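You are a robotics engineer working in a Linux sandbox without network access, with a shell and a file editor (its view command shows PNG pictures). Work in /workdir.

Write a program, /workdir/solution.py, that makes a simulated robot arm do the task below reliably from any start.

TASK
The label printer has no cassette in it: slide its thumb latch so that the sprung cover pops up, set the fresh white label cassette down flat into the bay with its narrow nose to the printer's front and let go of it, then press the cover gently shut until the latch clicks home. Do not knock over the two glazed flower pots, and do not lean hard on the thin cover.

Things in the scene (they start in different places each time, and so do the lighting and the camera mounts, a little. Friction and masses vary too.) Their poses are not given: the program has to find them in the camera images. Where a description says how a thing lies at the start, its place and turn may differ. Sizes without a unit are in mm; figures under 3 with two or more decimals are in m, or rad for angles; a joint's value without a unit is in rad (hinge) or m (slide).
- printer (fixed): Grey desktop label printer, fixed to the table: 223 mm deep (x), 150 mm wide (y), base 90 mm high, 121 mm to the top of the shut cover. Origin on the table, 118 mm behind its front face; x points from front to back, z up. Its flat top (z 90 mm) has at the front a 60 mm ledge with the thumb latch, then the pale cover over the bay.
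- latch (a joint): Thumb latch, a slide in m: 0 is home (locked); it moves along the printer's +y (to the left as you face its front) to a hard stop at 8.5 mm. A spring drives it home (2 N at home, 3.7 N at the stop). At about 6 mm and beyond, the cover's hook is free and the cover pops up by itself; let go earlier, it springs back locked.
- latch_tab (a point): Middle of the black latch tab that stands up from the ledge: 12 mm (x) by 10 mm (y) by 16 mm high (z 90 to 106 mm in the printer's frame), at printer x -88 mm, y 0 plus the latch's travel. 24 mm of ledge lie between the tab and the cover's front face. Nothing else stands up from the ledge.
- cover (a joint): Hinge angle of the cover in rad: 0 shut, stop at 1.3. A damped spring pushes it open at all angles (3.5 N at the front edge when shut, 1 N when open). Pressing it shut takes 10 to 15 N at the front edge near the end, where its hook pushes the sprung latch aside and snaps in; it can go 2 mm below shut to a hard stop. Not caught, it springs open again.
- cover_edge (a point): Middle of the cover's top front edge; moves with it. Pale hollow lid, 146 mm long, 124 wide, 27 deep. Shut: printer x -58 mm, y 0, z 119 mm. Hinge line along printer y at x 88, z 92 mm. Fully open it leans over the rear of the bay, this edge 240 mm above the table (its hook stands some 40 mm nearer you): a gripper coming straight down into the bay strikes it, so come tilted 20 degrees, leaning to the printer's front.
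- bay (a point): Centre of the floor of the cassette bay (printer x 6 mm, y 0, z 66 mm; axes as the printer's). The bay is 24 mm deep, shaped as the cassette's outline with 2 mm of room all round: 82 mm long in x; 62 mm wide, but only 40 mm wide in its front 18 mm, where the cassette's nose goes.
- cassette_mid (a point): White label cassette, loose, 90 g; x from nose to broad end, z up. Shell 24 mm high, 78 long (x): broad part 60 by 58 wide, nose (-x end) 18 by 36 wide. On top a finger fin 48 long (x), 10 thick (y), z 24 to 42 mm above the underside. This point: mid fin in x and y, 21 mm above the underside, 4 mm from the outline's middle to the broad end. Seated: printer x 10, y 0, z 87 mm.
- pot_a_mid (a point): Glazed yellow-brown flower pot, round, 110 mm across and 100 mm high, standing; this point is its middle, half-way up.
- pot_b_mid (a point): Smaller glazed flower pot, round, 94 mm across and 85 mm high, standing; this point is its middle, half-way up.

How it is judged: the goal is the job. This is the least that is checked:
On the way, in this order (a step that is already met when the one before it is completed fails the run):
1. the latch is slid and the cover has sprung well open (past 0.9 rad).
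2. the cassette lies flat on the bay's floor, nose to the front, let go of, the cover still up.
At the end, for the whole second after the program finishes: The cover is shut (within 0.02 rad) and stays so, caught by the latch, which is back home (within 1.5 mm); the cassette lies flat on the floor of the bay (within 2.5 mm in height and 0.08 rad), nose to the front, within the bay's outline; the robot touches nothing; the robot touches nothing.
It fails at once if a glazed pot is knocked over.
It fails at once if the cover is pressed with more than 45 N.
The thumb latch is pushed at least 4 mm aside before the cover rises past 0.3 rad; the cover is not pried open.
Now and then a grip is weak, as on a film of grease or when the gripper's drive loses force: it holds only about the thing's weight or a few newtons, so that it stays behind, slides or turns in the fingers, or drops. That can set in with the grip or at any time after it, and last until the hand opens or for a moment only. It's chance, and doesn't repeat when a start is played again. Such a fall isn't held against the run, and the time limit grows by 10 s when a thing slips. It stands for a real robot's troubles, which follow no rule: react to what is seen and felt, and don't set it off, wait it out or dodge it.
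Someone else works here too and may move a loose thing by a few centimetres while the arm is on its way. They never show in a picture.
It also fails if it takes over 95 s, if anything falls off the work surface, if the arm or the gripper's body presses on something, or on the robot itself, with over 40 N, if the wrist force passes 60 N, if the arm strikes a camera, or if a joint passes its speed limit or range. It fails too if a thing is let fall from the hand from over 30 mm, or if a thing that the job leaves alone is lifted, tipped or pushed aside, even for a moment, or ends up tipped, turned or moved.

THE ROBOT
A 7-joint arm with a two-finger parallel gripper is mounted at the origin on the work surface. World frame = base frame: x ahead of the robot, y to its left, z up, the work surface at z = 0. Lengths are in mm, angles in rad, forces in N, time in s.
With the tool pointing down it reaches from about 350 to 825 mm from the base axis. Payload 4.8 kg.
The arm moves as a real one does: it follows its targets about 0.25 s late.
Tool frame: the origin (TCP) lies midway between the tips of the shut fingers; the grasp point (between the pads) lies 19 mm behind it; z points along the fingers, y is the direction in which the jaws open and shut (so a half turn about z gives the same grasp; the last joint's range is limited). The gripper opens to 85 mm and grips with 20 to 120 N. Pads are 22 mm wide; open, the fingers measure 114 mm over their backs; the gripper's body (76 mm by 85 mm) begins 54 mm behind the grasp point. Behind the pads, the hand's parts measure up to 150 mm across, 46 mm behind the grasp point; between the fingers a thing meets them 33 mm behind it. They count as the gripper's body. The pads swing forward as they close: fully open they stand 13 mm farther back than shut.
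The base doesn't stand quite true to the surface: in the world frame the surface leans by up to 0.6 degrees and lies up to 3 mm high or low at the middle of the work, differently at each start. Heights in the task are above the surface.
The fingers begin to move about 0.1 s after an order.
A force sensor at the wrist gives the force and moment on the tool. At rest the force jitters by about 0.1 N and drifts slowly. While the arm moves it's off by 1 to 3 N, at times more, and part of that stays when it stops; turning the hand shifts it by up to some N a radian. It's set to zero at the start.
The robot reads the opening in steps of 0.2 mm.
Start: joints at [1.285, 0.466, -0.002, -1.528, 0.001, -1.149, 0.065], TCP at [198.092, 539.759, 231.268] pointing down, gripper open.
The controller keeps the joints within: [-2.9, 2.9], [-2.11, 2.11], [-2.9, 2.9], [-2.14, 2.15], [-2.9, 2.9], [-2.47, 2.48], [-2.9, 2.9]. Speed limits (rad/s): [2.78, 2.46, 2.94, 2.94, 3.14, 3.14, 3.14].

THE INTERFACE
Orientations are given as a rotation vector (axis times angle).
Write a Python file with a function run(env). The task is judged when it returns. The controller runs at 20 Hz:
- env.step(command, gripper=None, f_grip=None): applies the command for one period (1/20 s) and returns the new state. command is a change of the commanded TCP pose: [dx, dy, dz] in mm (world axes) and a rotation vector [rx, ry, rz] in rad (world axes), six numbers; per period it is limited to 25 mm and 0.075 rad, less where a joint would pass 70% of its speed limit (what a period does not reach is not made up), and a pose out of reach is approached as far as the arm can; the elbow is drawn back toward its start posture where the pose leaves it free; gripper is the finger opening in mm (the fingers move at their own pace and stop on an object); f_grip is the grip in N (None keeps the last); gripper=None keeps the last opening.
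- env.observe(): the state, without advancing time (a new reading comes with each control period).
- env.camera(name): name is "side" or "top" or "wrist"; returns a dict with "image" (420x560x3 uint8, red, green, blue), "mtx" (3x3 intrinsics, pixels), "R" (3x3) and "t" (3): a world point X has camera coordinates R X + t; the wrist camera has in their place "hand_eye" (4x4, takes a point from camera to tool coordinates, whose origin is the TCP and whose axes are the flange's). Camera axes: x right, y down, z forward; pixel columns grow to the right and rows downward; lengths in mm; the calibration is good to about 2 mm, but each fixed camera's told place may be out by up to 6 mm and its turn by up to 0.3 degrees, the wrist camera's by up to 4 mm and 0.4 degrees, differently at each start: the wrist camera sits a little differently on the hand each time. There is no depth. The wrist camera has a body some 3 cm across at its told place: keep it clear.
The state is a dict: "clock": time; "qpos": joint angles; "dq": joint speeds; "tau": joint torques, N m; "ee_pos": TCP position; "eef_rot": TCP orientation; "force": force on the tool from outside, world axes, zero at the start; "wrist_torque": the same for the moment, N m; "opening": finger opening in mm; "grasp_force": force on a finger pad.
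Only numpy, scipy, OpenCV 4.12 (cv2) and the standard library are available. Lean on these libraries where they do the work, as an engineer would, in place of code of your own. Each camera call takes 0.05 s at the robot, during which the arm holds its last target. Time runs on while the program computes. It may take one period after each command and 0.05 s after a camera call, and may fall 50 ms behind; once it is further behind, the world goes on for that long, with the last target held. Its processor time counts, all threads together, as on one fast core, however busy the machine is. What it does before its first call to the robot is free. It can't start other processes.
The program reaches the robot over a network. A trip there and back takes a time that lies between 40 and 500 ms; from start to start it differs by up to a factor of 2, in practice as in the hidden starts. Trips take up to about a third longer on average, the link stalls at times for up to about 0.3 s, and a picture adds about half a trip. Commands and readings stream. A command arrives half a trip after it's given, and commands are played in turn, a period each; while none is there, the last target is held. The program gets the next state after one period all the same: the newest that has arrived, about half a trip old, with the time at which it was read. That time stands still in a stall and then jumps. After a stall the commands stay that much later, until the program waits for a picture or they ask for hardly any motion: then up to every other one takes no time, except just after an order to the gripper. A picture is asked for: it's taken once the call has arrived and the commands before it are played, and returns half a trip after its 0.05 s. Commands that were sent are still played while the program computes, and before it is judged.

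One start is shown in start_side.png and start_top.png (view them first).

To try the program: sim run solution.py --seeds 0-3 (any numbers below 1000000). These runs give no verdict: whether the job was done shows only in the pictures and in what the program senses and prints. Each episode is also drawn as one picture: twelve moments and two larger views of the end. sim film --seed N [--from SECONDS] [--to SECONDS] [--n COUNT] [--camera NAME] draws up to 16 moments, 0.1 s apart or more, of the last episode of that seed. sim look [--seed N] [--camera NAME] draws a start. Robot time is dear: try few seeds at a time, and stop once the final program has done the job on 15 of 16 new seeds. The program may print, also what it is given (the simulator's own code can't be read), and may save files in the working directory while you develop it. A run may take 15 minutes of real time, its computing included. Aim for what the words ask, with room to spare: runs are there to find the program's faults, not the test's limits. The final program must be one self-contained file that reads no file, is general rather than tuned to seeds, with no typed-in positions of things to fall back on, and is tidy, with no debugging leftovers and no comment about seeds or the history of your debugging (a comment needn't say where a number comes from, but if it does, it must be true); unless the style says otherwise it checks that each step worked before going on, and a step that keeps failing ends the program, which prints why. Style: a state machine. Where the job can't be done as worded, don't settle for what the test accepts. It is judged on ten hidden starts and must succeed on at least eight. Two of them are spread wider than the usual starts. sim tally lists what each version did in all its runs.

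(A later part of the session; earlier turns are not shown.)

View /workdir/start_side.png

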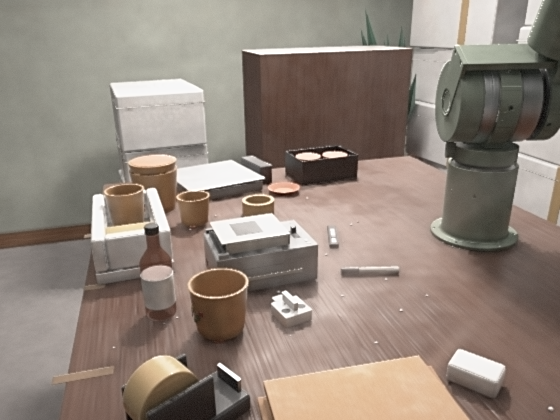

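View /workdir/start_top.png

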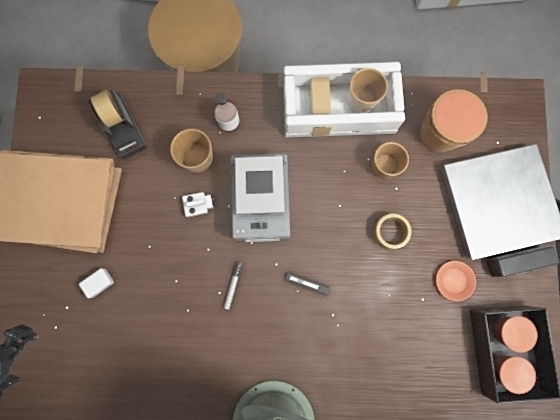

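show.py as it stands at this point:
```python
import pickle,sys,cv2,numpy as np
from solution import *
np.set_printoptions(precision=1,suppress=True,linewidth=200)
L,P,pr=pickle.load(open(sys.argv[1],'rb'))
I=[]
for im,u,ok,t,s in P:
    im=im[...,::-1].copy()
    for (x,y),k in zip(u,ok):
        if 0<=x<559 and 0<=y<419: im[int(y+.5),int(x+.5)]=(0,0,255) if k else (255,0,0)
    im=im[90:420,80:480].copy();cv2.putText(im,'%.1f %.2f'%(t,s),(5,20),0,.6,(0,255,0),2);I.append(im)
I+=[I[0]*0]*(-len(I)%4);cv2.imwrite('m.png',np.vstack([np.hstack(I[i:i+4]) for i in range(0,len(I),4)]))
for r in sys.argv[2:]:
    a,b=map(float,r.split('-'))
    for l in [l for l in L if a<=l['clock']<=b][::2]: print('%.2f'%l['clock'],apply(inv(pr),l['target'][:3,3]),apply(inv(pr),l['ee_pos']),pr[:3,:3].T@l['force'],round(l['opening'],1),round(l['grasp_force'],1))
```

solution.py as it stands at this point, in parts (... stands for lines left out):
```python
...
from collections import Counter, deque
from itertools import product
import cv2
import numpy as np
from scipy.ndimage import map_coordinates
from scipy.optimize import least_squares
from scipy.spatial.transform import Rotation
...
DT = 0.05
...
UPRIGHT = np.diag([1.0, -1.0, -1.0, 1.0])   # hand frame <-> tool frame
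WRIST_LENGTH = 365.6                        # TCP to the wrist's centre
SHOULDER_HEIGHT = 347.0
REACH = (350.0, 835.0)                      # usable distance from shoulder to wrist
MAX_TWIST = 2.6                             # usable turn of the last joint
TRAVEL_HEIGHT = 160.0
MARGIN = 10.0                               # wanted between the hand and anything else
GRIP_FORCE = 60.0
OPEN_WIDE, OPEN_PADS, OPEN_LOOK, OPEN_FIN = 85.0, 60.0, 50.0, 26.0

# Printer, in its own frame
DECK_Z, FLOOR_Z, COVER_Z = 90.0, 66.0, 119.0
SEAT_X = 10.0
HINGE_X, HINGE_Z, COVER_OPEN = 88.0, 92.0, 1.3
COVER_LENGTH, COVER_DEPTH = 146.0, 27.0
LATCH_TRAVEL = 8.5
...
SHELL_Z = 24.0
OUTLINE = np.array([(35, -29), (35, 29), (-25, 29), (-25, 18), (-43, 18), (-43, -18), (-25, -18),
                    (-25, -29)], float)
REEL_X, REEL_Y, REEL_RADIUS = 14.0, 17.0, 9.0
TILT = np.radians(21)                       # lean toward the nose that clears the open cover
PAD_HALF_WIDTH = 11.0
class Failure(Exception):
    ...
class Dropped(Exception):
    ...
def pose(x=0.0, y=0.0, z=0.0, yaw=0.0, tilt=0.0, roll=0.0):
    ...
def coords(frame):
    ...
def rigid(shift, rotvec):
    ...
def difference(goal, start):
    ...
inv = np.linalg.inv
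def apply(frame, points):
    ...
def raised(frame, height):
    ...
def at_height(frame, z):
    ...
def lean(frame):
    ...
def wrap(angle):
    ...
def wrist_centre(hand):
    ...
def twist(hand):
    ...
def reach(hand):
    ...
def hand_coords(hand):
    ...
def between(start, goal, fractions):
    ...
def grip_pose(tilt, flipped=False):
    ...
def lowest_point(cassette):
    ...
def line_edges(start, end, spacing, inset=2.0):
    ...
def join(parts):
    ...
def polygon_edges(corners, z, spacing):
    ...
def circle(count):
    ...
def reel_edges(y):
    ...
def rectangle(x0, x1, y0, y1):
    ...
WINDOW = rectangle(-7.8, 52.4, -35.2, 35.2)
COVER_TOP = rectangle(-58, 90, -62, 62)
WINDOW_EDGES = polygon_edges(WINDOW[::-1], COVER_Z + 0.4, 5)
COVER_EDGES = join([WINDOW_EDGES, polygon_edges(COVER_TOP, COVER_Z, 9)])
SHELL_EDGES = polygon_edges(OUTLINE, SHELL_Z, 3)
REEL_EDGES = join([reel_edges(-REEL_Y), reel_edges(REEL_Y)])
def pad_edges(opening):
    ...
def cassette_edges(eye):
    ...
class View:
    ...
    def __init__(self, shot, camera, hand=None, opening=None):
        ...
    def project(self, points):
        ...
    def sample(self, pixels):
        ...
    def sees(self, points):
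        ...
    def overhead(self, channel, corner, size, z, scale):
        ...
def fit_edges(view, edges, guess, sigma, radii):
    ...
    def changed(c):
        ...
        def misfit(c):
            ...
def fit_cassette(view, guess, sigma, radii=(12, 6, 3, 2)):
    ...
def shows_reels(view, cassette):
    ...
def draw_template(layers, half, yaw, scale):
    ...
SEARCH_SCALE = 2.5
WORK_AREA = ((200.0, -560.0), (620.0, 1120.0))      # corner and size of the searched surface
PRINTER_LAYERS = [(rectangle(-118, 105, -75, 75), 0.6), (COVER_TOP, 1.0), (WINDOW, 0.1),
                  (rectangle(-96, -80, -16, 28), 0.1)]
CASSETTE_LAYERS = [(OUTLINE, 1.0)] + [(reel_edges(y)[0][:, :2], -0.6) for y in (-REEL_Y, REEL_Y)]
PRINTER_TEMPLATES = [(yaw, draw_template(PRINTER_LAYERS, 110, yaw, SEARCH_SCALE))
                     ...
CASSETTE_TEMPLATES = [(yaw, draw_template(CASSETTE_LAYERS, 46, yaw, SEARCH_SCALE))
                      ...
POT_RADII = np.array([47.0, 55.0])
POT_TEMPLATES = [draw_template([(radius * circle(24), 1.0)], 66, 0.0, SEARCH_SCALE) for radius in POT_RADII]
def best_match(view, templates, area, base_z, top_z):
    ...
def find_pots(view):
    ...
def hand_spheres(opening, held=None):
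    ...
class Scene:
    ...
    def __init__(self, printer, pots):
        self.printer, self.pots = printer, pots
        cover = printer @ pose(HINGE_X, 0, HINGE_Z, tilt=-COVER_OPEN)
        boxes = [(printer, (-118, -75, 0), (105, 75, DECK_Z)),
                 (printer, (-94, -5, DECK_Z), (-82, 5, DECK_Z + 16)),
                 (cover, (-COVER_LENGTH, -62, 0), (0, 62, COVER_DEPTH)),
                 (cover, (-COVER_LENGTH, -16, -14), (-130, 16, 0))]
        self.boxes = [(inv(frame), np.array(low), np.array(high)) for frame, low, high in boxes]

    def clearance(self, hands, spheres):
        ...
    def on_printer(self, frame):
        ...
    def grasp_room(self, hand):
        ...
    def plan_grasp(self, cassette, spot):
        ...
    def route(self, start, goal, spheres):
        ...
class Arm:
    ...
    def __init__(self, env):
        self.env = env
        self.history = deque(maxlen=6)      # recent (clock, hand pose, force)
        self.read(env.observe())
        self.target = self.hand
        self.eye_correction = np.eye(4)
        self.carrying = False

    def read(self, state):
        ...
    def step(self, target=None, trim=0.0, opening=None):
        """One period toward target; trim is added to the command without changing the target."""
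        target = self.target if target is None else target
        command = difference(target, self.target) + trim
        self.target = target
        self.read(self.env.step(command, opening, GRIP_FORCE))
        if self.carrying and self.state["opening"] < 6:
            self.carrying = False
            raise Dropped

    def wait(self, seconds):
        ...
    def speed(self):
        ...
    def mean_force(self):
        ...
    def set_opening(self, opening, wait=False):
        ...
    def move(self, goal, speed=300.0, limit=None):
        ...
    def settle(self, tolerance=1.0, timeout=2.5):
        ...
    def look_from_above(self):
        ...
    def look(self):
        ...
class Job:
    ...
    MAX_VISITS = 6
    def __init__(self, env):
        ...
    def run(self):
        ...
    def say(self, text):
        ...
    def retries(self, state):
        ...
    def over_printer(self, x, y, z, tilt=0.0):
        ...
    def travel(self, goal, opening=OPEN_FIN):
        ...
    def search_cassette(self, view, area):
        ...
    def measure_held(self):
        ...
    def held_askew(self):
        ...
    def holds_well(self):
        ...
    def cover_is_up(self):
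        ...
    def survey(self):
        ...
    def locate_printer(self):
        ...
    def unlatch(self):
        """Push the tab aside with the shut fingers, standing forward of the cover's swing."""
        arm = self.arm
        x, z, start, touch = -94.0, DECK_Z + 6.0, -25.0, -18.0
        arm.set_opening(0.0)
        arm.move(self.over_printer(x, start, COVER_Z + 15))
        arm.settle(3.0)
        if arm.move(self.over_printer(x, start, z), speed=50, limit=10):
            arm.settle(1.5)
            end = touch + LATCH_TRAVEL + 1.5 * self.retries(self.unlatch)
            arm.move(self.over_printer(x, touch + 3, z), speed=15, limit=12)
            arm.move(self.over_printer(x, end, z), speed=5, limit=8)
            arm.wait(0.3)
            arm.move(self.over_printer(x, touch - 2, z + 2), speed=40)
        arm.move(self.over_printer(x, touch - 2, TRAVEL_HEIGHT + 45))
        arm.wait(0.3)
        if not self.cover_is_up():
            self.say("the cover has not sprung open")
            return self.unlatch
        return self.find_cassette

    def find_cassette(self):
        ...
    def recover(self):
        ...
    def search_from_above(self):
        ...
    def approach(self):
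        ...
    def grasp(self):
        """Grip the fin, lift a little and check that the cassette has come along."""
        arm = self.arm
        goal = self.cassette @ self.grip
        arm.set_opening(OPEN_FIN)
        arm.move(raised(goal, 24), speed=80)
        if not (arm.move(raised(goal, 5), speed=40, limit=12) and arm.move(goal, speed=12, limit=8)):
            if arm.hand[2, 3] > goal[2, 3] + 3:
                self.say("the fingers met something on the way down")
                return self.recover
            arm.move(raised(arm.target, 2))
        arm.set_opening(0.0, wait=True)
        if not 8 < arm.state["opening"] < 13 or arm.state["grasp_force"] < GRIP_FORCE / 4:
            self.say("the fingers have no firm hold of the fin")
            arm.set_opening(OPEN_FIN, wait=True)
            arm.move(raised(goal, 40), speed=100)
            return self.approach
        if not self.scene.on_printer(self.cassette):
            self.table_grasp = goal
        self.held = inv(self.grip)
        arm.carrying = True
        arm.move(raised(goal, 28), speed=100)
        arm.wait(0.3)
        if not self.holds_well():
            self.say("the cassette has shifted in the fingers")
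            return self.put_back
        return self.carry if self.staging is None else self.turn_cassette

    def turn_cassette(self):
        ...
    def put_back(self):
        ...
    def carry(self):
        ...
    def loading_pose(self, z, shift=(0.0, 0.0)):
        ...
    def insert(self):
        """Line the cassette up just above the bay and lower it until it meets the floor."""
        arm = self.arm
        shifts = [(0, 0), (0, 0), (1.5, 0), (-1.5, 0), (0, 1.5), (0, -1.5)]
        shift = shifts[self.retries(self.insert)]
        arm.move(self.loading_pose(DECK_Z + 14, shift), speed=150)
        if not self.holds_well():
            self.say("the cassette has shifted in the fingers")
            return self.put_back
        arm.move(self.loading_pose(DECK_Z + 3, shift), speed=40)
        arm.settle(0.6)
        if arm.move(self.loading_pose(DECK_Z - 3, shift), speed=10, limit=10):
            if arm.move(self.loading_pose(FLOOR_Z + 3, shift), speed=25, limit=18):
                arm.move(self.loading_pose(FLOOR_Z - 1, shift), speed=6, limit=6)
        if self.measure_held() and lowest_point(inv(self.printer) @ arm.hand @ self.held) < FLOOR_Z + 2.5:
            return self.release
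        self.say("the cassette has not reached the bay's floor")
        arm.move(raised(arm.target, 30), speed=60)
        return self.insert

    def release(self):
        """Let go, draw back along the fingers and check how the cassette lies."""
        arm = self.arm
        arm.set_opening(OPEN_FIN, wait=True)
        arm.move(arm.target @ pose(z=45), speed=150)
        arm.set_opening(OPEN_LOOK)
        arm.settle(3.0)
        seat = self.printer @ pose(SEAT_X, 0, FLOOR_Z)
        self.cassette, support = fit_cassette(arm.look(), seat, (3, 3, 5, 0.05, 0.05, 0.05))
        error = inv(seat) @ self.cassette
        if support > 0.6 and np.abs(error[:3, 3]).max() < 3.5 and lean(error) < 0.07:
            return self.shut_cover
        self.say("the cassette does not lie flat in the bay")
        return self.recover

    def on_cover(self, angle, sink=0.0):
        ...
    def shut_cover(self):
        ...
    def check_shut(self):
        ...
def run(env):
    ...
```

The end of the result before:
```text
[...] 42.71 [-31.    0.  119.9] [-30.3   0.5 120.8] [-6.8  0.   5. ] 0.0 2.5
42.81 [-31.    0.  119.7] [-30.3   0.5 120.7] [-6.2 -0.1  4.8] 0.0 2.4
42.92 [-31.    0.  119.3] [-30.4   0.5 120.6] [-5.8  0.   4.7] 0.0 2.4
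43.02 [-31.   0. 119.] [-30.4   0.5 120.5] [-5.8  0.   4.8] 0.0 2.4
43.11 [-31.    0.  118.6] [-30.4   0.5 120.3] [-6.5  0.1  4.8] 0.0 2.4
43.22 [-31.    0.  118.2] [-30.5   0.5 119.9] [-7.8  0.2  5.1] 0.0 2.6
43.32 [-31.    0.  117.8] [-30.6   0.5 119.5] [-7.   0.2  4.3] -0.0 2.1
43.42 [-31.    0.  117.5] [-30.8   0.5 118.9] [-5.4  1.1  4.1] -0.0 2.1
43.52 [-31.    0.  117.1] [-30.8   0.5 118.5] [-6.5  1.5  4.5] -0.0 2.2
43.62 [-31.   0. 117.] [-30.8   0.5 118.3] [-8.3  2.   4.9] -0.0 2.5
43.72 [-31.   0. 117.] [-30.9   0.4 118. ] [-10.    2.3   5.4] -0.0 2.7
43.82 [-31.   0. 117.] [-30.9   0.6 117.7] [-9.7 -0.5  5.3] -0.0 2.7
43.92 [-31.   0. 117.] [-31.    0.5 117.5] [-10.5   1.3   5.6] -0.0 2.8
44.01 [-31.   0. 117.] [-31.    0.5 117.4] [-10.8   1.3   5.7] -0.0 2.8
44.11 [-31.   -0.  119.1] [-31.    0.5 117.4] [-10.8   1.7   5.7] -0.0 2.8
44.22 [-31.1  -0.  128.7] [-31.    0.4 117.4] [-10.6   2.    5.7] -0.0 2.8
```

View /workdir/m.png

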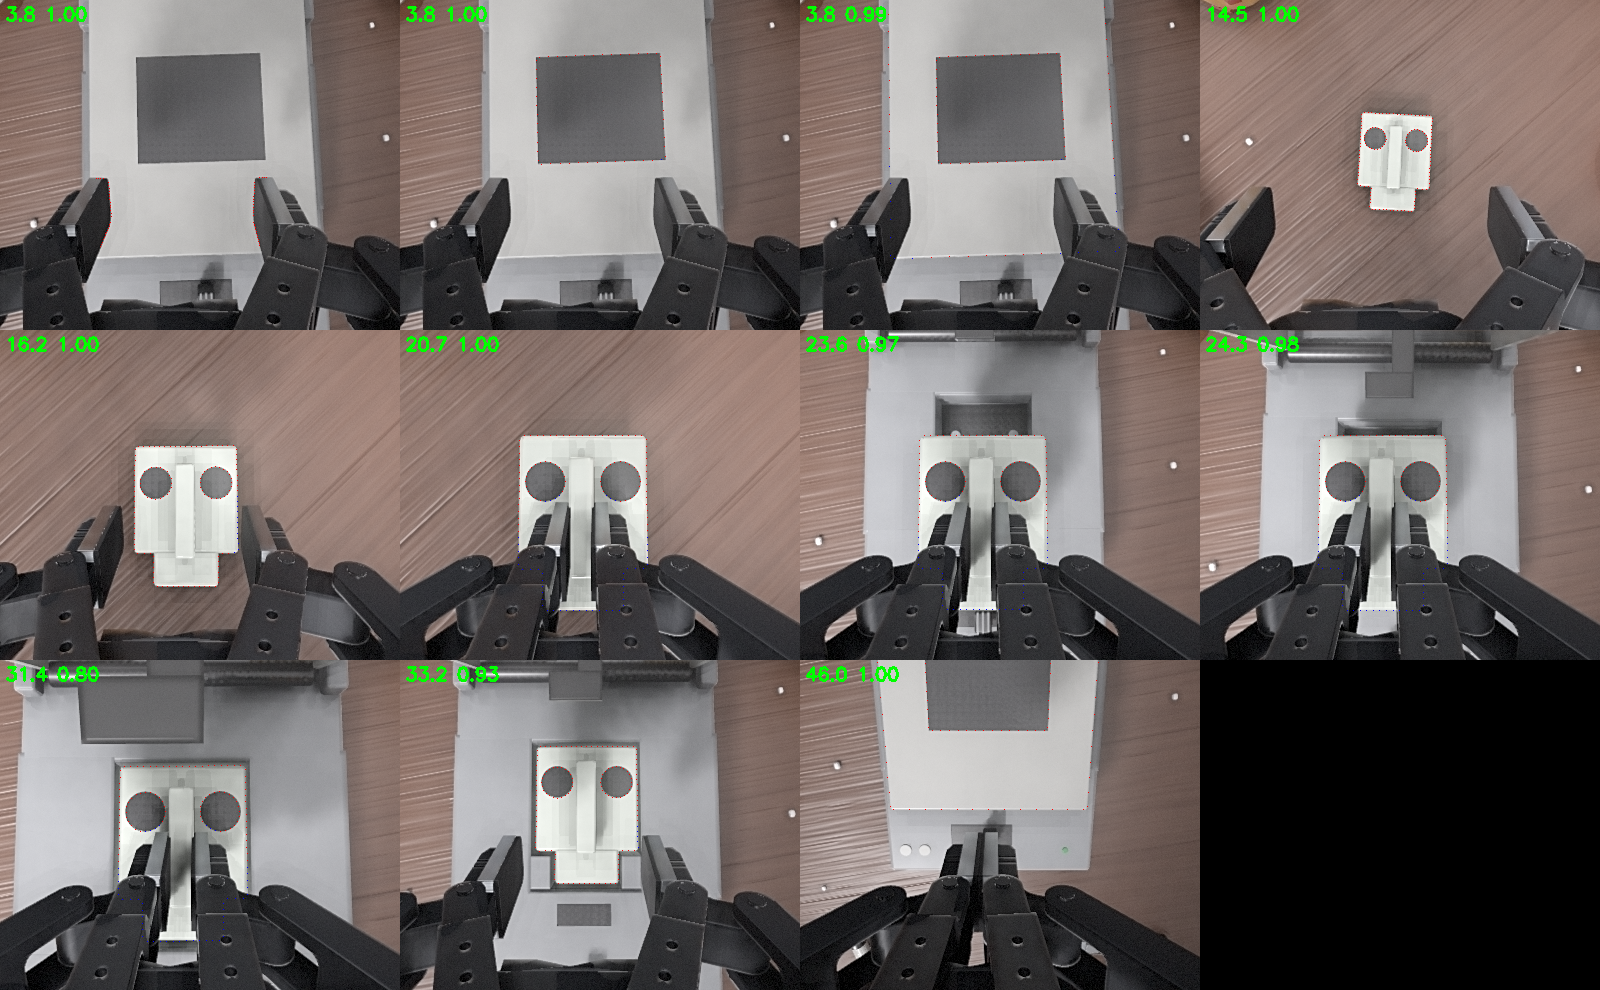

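```bash
cd /workdir; cat > ed.py <<'E'
class Ed:
    def __init__(s): s.s=open('solution.py').read()
    def __call__(s,a,b):
        assert s.s.count(a)==1,(s.s.count(a),a); s.s=s.s.replace(a,b)
    def save(s): open('solution.py','w').write(s.s); open('dbg.py','w').write(s.s+open('tail.txt').read())
E
python3 - <<'E'
from ed import Ed
R=Ed()
R("GRIP_FORCE = 60.0\n","LIGHT_GRIP, FIRM_GRIP = 25.0, 60.0\n")
R("        self.carrying = False\n\n    def read","        self.grip_force = LIGHT_GRIP\n        self.carrying = False\n\n    def read")
R("opening, GRIP_FORCE))","opening, self.grip_force))")
R('self.state["opening"] < 6:','self.state["opening"] < 5:')
R('''            self.carrying = False
        self.step(opening''','''            self.carrying, self.grip_force = False, LIGHT_GRIP
        self.step(opening''')
R('''not 8 < arm.state["opening"] < 13 or arm.state["grasp_force"] < GRIP_FORCE / 4''','''not 6 < arm.state["opening"] < 13 or arm.state["grasp_force"] < LIGHT_GRIP / 3''')
R('''        arm.wait(0.3)
        if not self.holds_well''','''        arm.grip_force = FIRM_GRIP      # only now: squeezing drives the pads toward the table
        arm.wait(0.5)
        if not self.holds_well''')
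R("(cover, (-COVER_LENGTH, -16, -14), (-130, 16, 0))]","(cover, (-143, -12, -21), (-130, 12, 0))]")
R('''        arm.move(self.loading_pose(DECK_Z + 14, shift), speed=150)
''','''        arm.move(self.loading_pose(DECK_Z + 22, shift), speed=150)
        arm.settle(1.0)
''')
R('''        arm.move(self.loading_pose(DECK_Z + 3, shift), speed=40)
        arm.settle(0.6)
        if arm.move(self.loading_pose(DECK_Z - 3, shift), speed=10, limit=10):
''','''        # One stroke through the rim: on starting, the joints stick and the hand strays sideways.
        if arm.move(self.loading_pose(DECK_Z - 3, shift), speed=20, limit=10):
''')
R("arm.move(raised(arm.target, 30), speed=60)","arm.move(self.loading_pose(DECK_Z + 22, shift), speed=60)")
R("(3, 3, 5, 0.05, 0.05, 0.05))","(3, 3, 5, 0.02, 0.02, 0.05))")
R("max() < 3.5 and lean(error) < 0.07","max() < 4.5 and lean(error) < 0.1")
R("arm.move(self.loading_pose(FLOOR_Z - 1, shift)","arm.move(self.loading_pose(FLOOR_Z - 1.5, shift)")
R.save()
E
sim run dbg.py --seeds 0,5,18
```

```text
seed 0: ran (64.04 s, 0.07 s of it while the program computed)
  peaks (forces smoothed over 0.04 s; joint_speed as a share of its limit): {'wrist_N': 42.14, 'joint_speed': 0.68}
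  printed:
      0.0 s  survey
      0.2 s  locate_printer
            fit 1.0 [530.751  48.584 158.864  -0.309   0.368  -0.001] d [-3.081 -1.37  -0.572  0.005  0.001  0.001]
            fit 1.0 [538.582  43.778   1.42   -0.336  -0.      0.   ] d [-5.726 -3.146  1.42  -0.021 -0.     0.   ]
            fit 1.0 [538.628  43.778 120.111  -0.336  -0.002   0.007] d [ 0.044  0.017 -0.31  -0.    -0.002  0.007]
      4.3 s  unlatch
            guard 7.3 True goal [-94. -25.  96.] err [ 0.007 -0.276  1.072] maxF 0.7
            guard 8.9 True goal [-94. -15.  96.] err [-0.336 -0.404 -0.109] maxF 4.6
            guard 10.2 False goal [-94.   -9.5  96. ] err [-0.813 -1.59   0.118] maxF 9.5
     12.5 s  find_cassette
            fit 1.0 [ 419.338 -190.66     0.374    2.083    0.011    0.005] d [-0.241  0.903  0.374 -0.012  0.011  0.005]
     16.2 s  approach
            fit 1.0 [ 419.914 -189.801    0.373    2.084    0.014    0.005] d [ 0.467 -0.923 -0.001  0.001  0.003  0.   ]
     19.2 s  grasp
            guard 20.9 True goal [ -34.331 -263.416   30.623] err [-0.143 -0.053 -0.206] maxF 0.8
            guard 21.9 True goal [ -34.317 -263.456   25.623] err [-0.677  0.341 -0.45 ] maxF 0.7
            fit 1.0 [ 421.762 -190.308   29.984    2.082    0.003    0.002] d [-0.842 -0.109  0.642 -0.001 -0.01  -0.001]
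     24.0 s  turn_cassette
     24.0 s  put_back
            fit 1.0 [ 420.363 -190.649   28.235    1.558   -0.011    0.   ] d [-0.003  0.063  0.106 -0.001 -0.002  0.   ]
            guard 27.4 True goal [ -35.816 -264.859   30.374] err [-0.332 -0.455 -0.574] maxF 0.7
            guard 28.7 True goal [ -35.802 -264.9     25.374] err [ 0.768 -0.023  0.647] maxF 3.6
     29.9 s  approach
            fit 1.0 [ 419.144 -191.552    0.659    1.559    0.008    0.   ] d [-0.29   0.157  0.286  0.001  0.008  0.   ]
     32.2 s  grasp
            guard 33.8 True goal [ -35.638 -265.945   34.883] err [-0.169  0.565 -0.353] maxF 1.1
            guard 34.9 True goal [ -35.623 -265.986   29.883] err [ 0.123  0.123 -0.289] maxF 0.6
            fit 1.0 [ 418.751 -191.913   30.105    1.557    0.01    -0.001] d [-0.042  0.092  0.739 -0.002  0.002  0.   ]
     37.0 s  carry
            fit 0.99 [511.855  41.856 130.201  -0.248  -0.042   0.007] d [-0.877 -0.086  0.128  0.003 -0.034 -0.   ]
     40.5 s  insert
            fit 0.85 [551.204  39.41  114.596  -0.34   -0.002   0.008] d [-0.032 -0.005 -0.017 -0.001  0.    -0.   ]
            guard 45.7 True goal [  8.034  -0.006 116.045] err [-0.436  0.187 -0.161] maxF 1.0
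            guard 47.1 True goal [ 8.034 -0.006 98.045] err [-0.345  0.012  0.444] maxF 0.7
            guard 48.1 False goal [ 8.034 -0.006 93.545] err [0.165 0.253 1.881] maxF 10.4
            fit 0.85 [550.407  42.073  68.124  -0.342  -0.033   0.009] d [-1.141  0.103 -0.71  -0.003 -0.031  0.001]
     48.3 s  release
            fit 0.99 [550.987  42.104  67.447  -0.341  -0.026   0.003] d [-0.241  0.692 -1.279 -0.    -0.023 -0.005]
     50.1 s  shut_cover
            guard 54.0 True goal [102.241   0.    224.485] err [-1.194  0.288  1.601] maxF 0.9
            guard 59.5 True goal [-31.   0. 120.] err [-0.057  0.458  0.028] maxF 8.1
            guard 60.8 True goal [-31.   0. 117.] err [-0.613  0.616 -0.118] maxF 8.2
     61.8 s  check_shut
            fit 1.0 [541.68   44.039   2.129  -0.343  -0.002   0.007] d [ 0.525 -1.121 -0.61  -0.002  0.    -0.001]
     62.7 s  the cassette is loaded and the cover is shut
    corr [ 3.088  1.357  0.569 -0.005 -0.001 -0.001] qmax [1.285 0.682 0.645 2.073 0.517 1.323 2.525]
seed 5: ran (63.81 s, 0.07 s of it while the program computed)
  peaks (forces smoothed over 0.04 s; joint_speed as a share of its limit): {'wrist_N': 26.59, 'joint_speed': 0.61}
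  printed:
      0.0 s  survey
      0.4 s  locate_printer
            fit 1.0 [528.745  35.237 157.935  -0.107   0.368   0.   ] d [ 1.91  -1.141 -3.561 -0.002  0.001 -0.   ]
            fit 1.0 [541.093  33.244  -3.004  -0.154  -0.      0.   ] d [ 3.757 -1.371 -3.004 -0.05  -0.     0.   ]
            fit 1.0 [541.141  33.253 115.709  -0.154   0.002   0.004] d [ 0.045  0.018 -0.287  0.001  0.002  0.004]
      4.1 s  unlatch
            guard 7.1 True goal [-94. -25.  96.] err [0.074 0.158 1.187] maxF 0.8
            guard 8.6 True goal [-94. -15.  96.] err [-0.512 -0.13   0.226] maxF 6.5
            guard 10.4 True goal [-94.   -9.5  96. ] err [0.349 0.114 0.768] maxF 6.8
     12.8 s  find_cassette
            fit 0.91 [490.413 288.76    0.026  -2.114  -0.014  -0.001] d [ 0.867  0.977  0.026 -0.019 -0.014 -0.001]
     15.3 s  approach
            fit 0.95 [490.248 289.017   0.782  -2.113  -0.02   -0.002] d [-0.145 -0.274  0.753  0.001 -0.006 -0.001]
     18.2 s  grasp
            guard 19.8 True goal [-85.328 245.103  31.575] err [-0.271 -0.065 -0.401] maxF 0.7
            guard 20.9 True goal [-85.334 245.082  26.575] err [-0.953 -0.522 -0.738] maxF 0.6
            fit 0.84 [490.315 288.352  30.713  -2.114   0.001  -0.001] d [ 1.692 -0.013  0.442 -0.001  0.024 -0.   ]
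     23.0 s  turn_cassette
     23.0 s  put_back
            fit 0.8 [489.209 285.661  28.7    -1.592   0.028  -0.001] d [-0.028 -0.029 -0.195 -0.001  0.003  0.   ]
            guard 26.2 True goal [-86.006 245.519  31.699] err [-0.146  0.035 -0.158] maxF 0.7
            guard 27.3 True goal [-86.013 245.498  26.699] err [0.278 0.219 0.075] maxF 4.8
     28.2 s  approach
            fit 1.0 [490.883 290.186   1.457  -1.592   0.002  -0.001] d [-2.765  0.352  1.43   0.     0.002 -0.001]
     33.2 s  grasp
            guard 34.9 True goal [-85.733 247.087  36.144] err [-0.062 -0.087  0.314] maxF 0.6
            guard 36.0 True goal [-85.739 247.066  31.144] err [ 0.059  0.105 -0.143] maxF 0.4
            fit 1.0 [491.118 290.659  28.512  -1.591   0.002  -0.001] d [-0.084 -0.07  -0.069  0.001 -0.    -0.   ]
     38.2 s  carry
            fit 1.0 [515.575  39.349 131.203  -0.147  -0.047   0.002] d [-1.233  0.016  0.316  0.005 -0.049  0.   ]
     41.4 s  insert
            fit 0.99 [548.013  33.558 111.219  -0.15   -0.016   0.004] d [-0.457 -0.05   0.082  0.002 -0.018 -0.   ]
            guard 45.5 True goal [  7.996   0.107 116.821] err [-0.549 -0.038 -0.605] maxF 0.8
            guard 46.9 True goal [ 7.996  0.107 98.821] err [0.39  0.288 0.032] maxF 2.8
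            guard 47.5 False goal [ 7.996  0.107 94.321] err [-0.392  0.632  2.943] maxF 12.1
            fit 0.99 [547.646  34.187  66.411  -0.159  -0.018   0.006] d [-0.459  0.2   -0.308 -0.007 -0.013  0.001]
     47.7 s  release
            fit 0.96 [547.743  34.118  63.66   -0.161  -0.027   0.019] d [-0.534  0.621 -1.691 -0.009 -0.028  0.015]
     49.5 s  shut_cover
            guard 53.3 True goal [102.241  -0.    224.485] err [-0.978  0.061 -0.243] maxF 0.7
            guard 58.8 True goal [-31.  -0. 120.] err [ 0.11   0.238 -0.381] maxF 6.9
            guard 60.2 True goal [-31.  -0. 117.] err [-0.345  0.099 -0.16 ] maxF 10.2
     61.2 s  check_shut
            fit 1.0 [538.719  34.077  -0.946  -0.154   0.001   0.006] d [ 0.471 -1.051 -0.28  -0.002 -0.     0.002]
     62.5 s  the cassette is loaded and the cover is shut
    corr [-1.91   1.136  3.562  0.002 -0.001  0.   ] qmax [1.285 1.062 0.654 2.126 0.459 1.31  2.451]
seed 18: ran (17.58 s, 0.07 s of it while the program computed)
  peaks (forces smoothed over 0.04 s; joint_speed as a share of its limit): {'wrist_N': 10.67, 'joint_speed': 0.39}; upsets: ['cassette was moved 35 mm at 14.2 s']
  printed:
      0.0 s  survey
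      0.2 s  locate_printer
            fit 1.0 [613.11   26.867 160.284  -0.316   0.368   0.   ] d [-3.153 -0.841  0.785 -0.002  0.    -0.001]
            fit 1.0 [624.734  20.884   2.519  -0.296  -0.     -0.   ] d [-2.131 -2.391  2.519  0.018 -0.    -0.   ]
            fit 0.92 [624.84   20.896 120.784  -0.297   0.001  -0.   ] d [ 0.098  0.042 -0.735 -0.001  0.001 -0.   ]
      4.2 s  unlatch
            guard 7.2 True goal [-94. -25.  96.] err [-0.023  0.36   1.294] maxF 0.9
            guard 8.8 True goal [-94. -15.  96.] err [-1.461 -0.862 -0.347] maxF 4.5
            guard 10.5 True goal [-94.   -9.5  96. ] err [0.337 0.266 0.879] maxF 5.6
     12.8 s  find_cassette
            fit 0.98 [626.128 249.135   1.155  -1.781   0.006  -0.011] d [ 1.09  -1.201  1.155 -0.036  0.006 -0.011]
     16.2 s  approach
     16.2 s  giving up: there is no room to grip the cassette where it lies
    corr [ 3.151  0.848 -0.786  0.002 -0.     0.001] qmax [1.285 0.713 0.479 1.863 0.12  1.149 2.127]
seed 0 drawn, picture: /workdir/pics/film_8_0.png
seed 5 drawn, picture: /workdir/pics/film_8_5.png
seed 18 drawn, picture: /workdir/pics/film_8_18.png
3 run
```

```bash
cd /workdir; ls d; cat > pk.py <<'E'
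import pickle,sys,numpy as np
np.set_printoptions(precision=2,suppress=True,linewidth=200)
for f in sys.argv[1:]:
    L,P,pr=pickle.load(open(f,'rb'))
    from scipy.spatial.transform import Rotation as Ro
    R=Ro.from_rotvec([l['eef_rot'] for l in L]).as_matrix();F=np.array([l['force'] for l in L]);t=np.array([l['clock'] for l in L])
    A=(R-R[0]).reshape(-1,3);w=np.ones(len(A))
    for _ in range(8): b=np.linalg.lstsq(A*w[:,None],F.ravel()*w,rcond=None)[0];e=F.ravel()-A@b;w=1/np.sqrt(1+e**2)
    E=np.linalg.norm(e.reshape(-1,3),axis=1);print(f,'force>9:',[(round(float(t[i]),1),round(float(E[i]))) for i in range(len(t)) if E[i]>9 and E[i]==E[max(0,i-15):i+15].max()])
    Q=abs(np.array([l['dq'] for l in L]))/[2.78,2.46,2.94,2.94,3.14,3.14,3.14];i,j=np.unravel_index(Q.argmax(),Q.shape);print('   speed',round(Q.max(),2),'t',t[i],'joint',j+1)
E
python3 pk.py d/r_541*.pkl d/r_538*.pkl;  python3 show.py d/r_541_45.pkl 21.8-24 34.8-37
```

View /workdir/pics/film_8_18.png

```text
p0_1799223926.pkl
p1.pkl
p2.pkl
p3.pkl
r_538_35.pkl
r_542_45.pkl
r_607_-12.pkl
r_628_21.pkl
Traceback (most recent call last):
  File "/workdir/pk.py", line 4, in <module>
    L,P,pr=pickle.load(open(f,'rb'))
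                       ~~~~^^^^^^^^
FileNotFoundError: [Errno 2] No such file or directory: 'd/r_541*.pkl'
Traceback (most recent call last):
  File "/workdir/show.py", line 4, in <module>
    L,P,pr=pickle.load(open(sys.argv[1],'rb'))
                       ~~~~^^^^^^^^^^^^^^^^^^
FileNotFoundError: [Errno 2] No such file or directory: 'd/r_541_45.pkl'
```

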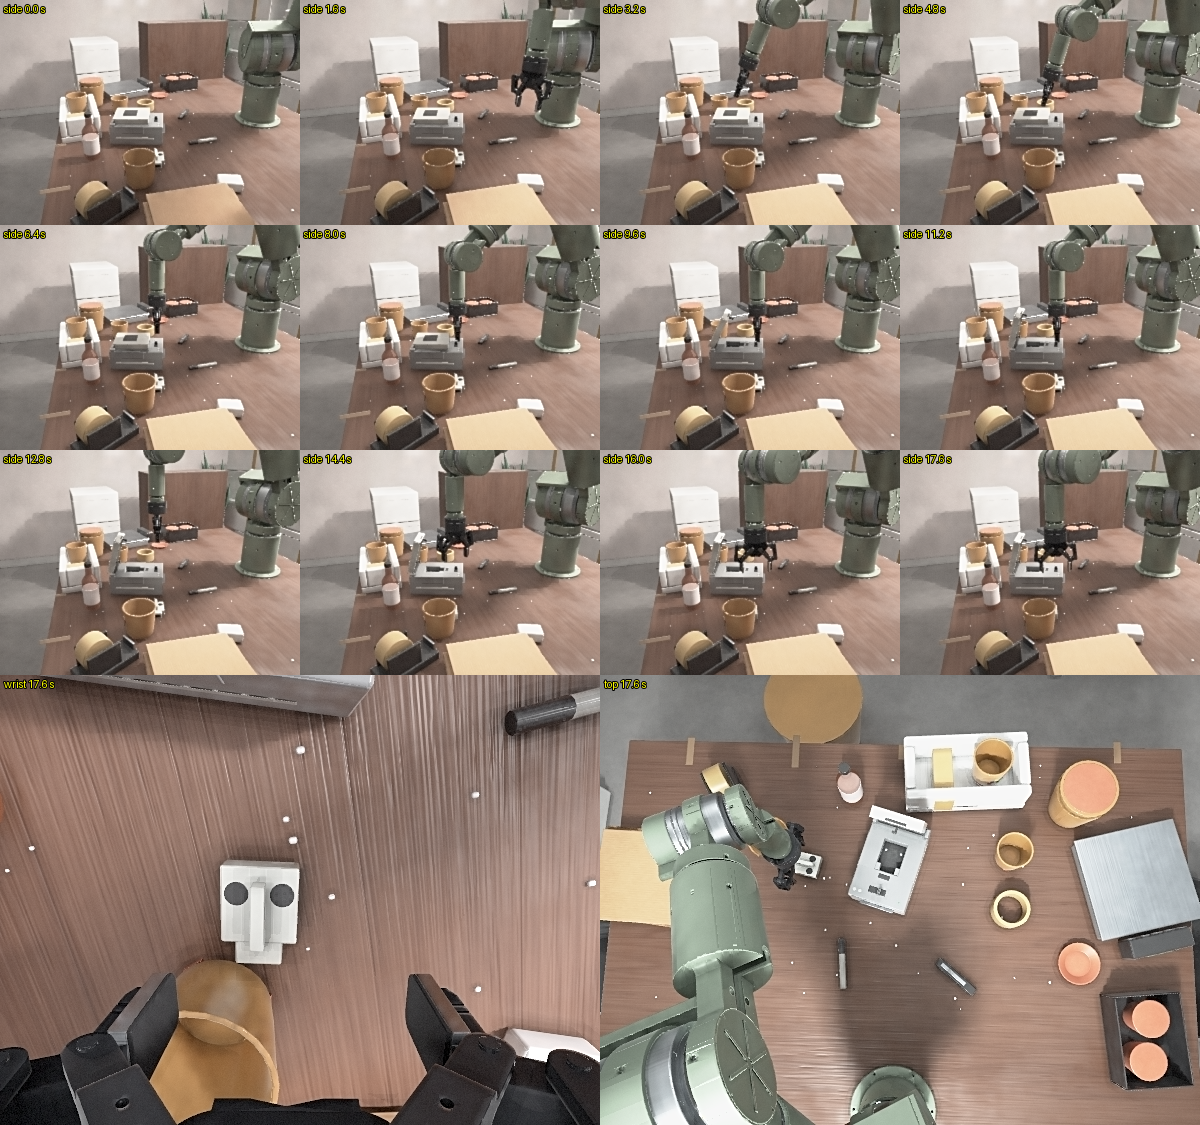

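```bash
cd /workdir; python3 pk.py d/r_542*.pkl d/r_538*.pkl;  python3 show.py d/r_542_45.pkl 21.8-24 34.8-37
```

View /workdir/m.png

```text
d/r_542_45.pkl force>9: [(10.3, 10), (23.0, 23), (29.1, 32), (36.1, 43), (48.4, 22), (58.6, 12), (61.1, 12)]
   speed 0.68 t 39.8917 joint 7
d/r_538_35.pkl force>9: [(21.2, 24), (47.7, 27), (57.8, 12), (60.4, 15)]
   speed 0.61 t 40.825 joint 7
21.83 [ -34.3 -263.5   25.6] [ -35.1 -263.4   25.2] [-5.1 -2.9  0. ] 26.1 0.0
21.93 [ -34.3 -263.5   25.6] [ -35.1 -263.4   25.2] [-5.1 -3.   0.3] 26.1 0.0
22.02 [ -34.3 -263.5   25.6] [ -35.1 -263.4   25.2] [-5.2 -3.   0.1] 26.1 0.0
22.13 [ -34.3 -263.5   25.6] [ -35.2 -263.3   25.2] [-5.2 -3.1  0.1] 26.1 0.0
22.15 [ -34.3 -263.5   25.6] [ -35.2 -263.3   25.3] [-5.3 -3.  -0. ] 24.6 0.0
22.15 [ -34.3 -263.5   25.6] [ -35.2 -263.3   25.3] [-5.3 -3.  -0. ] 24.6 0.0
22.44 [ -34.3 -263.5   25.6] [ -35.3 -263.4   25.4] [-4.1 -2.9  3. ] 9.4 26.6
22.53 [ -34.3 -263.5   25.6] [ -35.4 -263.3   25.4] [-4.2 -3.   2.3] 9.4 26.5
22.63 [ -34.3 -263.5   25.6] [ -35.4 -263.4   25.3] [-3.3 -0.4 21.3] 9.4 29.2
22.73 [ -34.3 -263.5   25.6] [ -35.4 -263.4   25.3] [ 0.1 -1.3 17.6] 9.4 28.7
22.82 [ -34.3 -263.5   25.9] [ -35.5 -263.4   25.4] [-0.9 -2.1 12.7] 9.4 28.0
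22.91 [ -34.3 -263.4   29.3] [ -35.6 -263.4   25.4] [-1.3 -2.  12.4] 9.4 27.9
23.04 [ -34.3 -263.4   37.3] [ -35.6 -263.4   25.3] [-6.  -1.1 18.4] 9.4 28.8
23.13 [ -34.4 -263.3   46.4] [ -35.7 -263.4   25.4] [-2.8 -2.1  7.8] 9.4 27.2
23.24 [ -34.4 -263.2   52.3] [ -36.8 -263.6   25.7] [-5.3 -3.3 -1.5] 9.4 25.9
23.33 [ -34.4 -263.2   53.6] [ -38.9 -263.4   29.5] [-5.6 -3.1 -1.6] 9.4 25.9
23.44 [ -34.4 -263.2   53.6] [ -36.7 -263.    39.1] [-5.7 -3.  -1.2] 9.4 25.9
23.53 [ -34.4 -263.2   53.6] [ -33.6 -262.5   47.9] [-5.1 -2.7 -1.2] 8.3 64.6
23.63 [ -34.4 -263.2   53.6] [ -31.8 -262.1   53.8] [-5.  -3.3 -0.8] 8.3 64.6
23.73 [ -34.4 -263.2   53.6] [ -32.3 -262.    55. ] [-5.5 -3.7 -1.3] 8.3 64.6
23.81 [ -34.4 -263.2   53.6] [ -32.8 -262.1   55. ] [-5.2 -3.3 -1.2] 8.3 64.6
34.81 [ -35.6 -266.    29.9] [ -35.4 -265.9   30. ] [-2.3 -0.8  2.9] 26.1 0.0
34.92 [ -35.6 -266.    29.9] [ -35.5 -265.8   29.6] [-2.3 -0.9  2.8] 26.1 0.0
35.01 [ -35.6 -266.    29.9] [ -35.5 -265.8   29.5] [-2.2 -0.9  2.7] 26.1 0.0
35.11 [ -35.6 -266.    29.9] [ -35.6 -265.8   29.4] [-2.1 -0.8  2.6] 26.1 0.0
35.21 [ -35.6 -266.    29.9] [ -35.6 -265.8   29.4] [-2.3 -0.9  2.7] 26.1 0.0
35.32 [ -35.6 -266.    29.9] [ -35.7 -265.8   29.3] [-2.3 -0.9  2.6] 17.6 0.0
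35.41 [ -35.6 -266.    29.9] [ -35.6 -265.8   29.3] [-4.1 -1.7 20.7] 9.2 28.5
35.50 [ -35.6 -266.    29.9] [ -35.6 -265.8   29.3] [-5.7 -0.8 21.5] 9.2 28.5
35.58 [ -35.6 -266.    29.9] [ -35.6 -265.8   29.3] [-7.3 -0.7 24.1] 9.2 28.8
35.72 [ -35.6 -266.    29.9] [ -35.6 -265.8   29.3] [-9.8 -0.2 27.9] 9.2 29.2
35.81 [ -35.6 -266.    30.1] [ -35.6 -265.8   29.3] [-10.3  -0.1  31.5] 9.2 29.6
35.92 [ -35.6 -266.    33.5] [ -35.6 -265.8   29.2] [-5.2 -2.3 39.7] 9.2 30.8
36.00 [ -35.7 -265.9   41.5] [ -35.6 -265.8   29.2] [-7.3 -1.7 42.9] 9.2 31.2
36.11 [ -35.7 -265.8   50.6] [ -35.6 -265.8   29.3] [-9.3  0.3 38.4] 9.2 30.6
36.22 [ -35.7 -265.8   56.6] [ -35.3 -266.3   30.3] [-1.7 -1.6  0.8] 9.2 26.1
36.31 [ -35.7 -265.8   57.9] [ -37.2 -265.4   35.2] [-2.7 -1.1  0.9] 9.2 26.1
36.42 [ -35.7 -265.8   57.9] [ -37.4 -265.    44.6] [-3.1 -0.6  0.5] 8.1 60.6
36.52 [ -35.7 -265.8   57.9] [ -36.3 -265.2   52.9] [-1.7 -0.9  1.7] 8.1 64.3
36.61 [ -35.7 -265.8   57.9] [ -35.8 -265.2   57.2] [-2.4 -0.8  1.8] 8.1 64.3
36.71 [ -35.7 -265.8   57.9] [ -36.6 -265.5   58. ] [-2.7 -1.   1.5] 8.1 64.3
36.81 [ -35.7 -265.8   57.9] [ -37.3 -266.    58.2] [-2.9 -1.   1.4] 8.1 64.3
```

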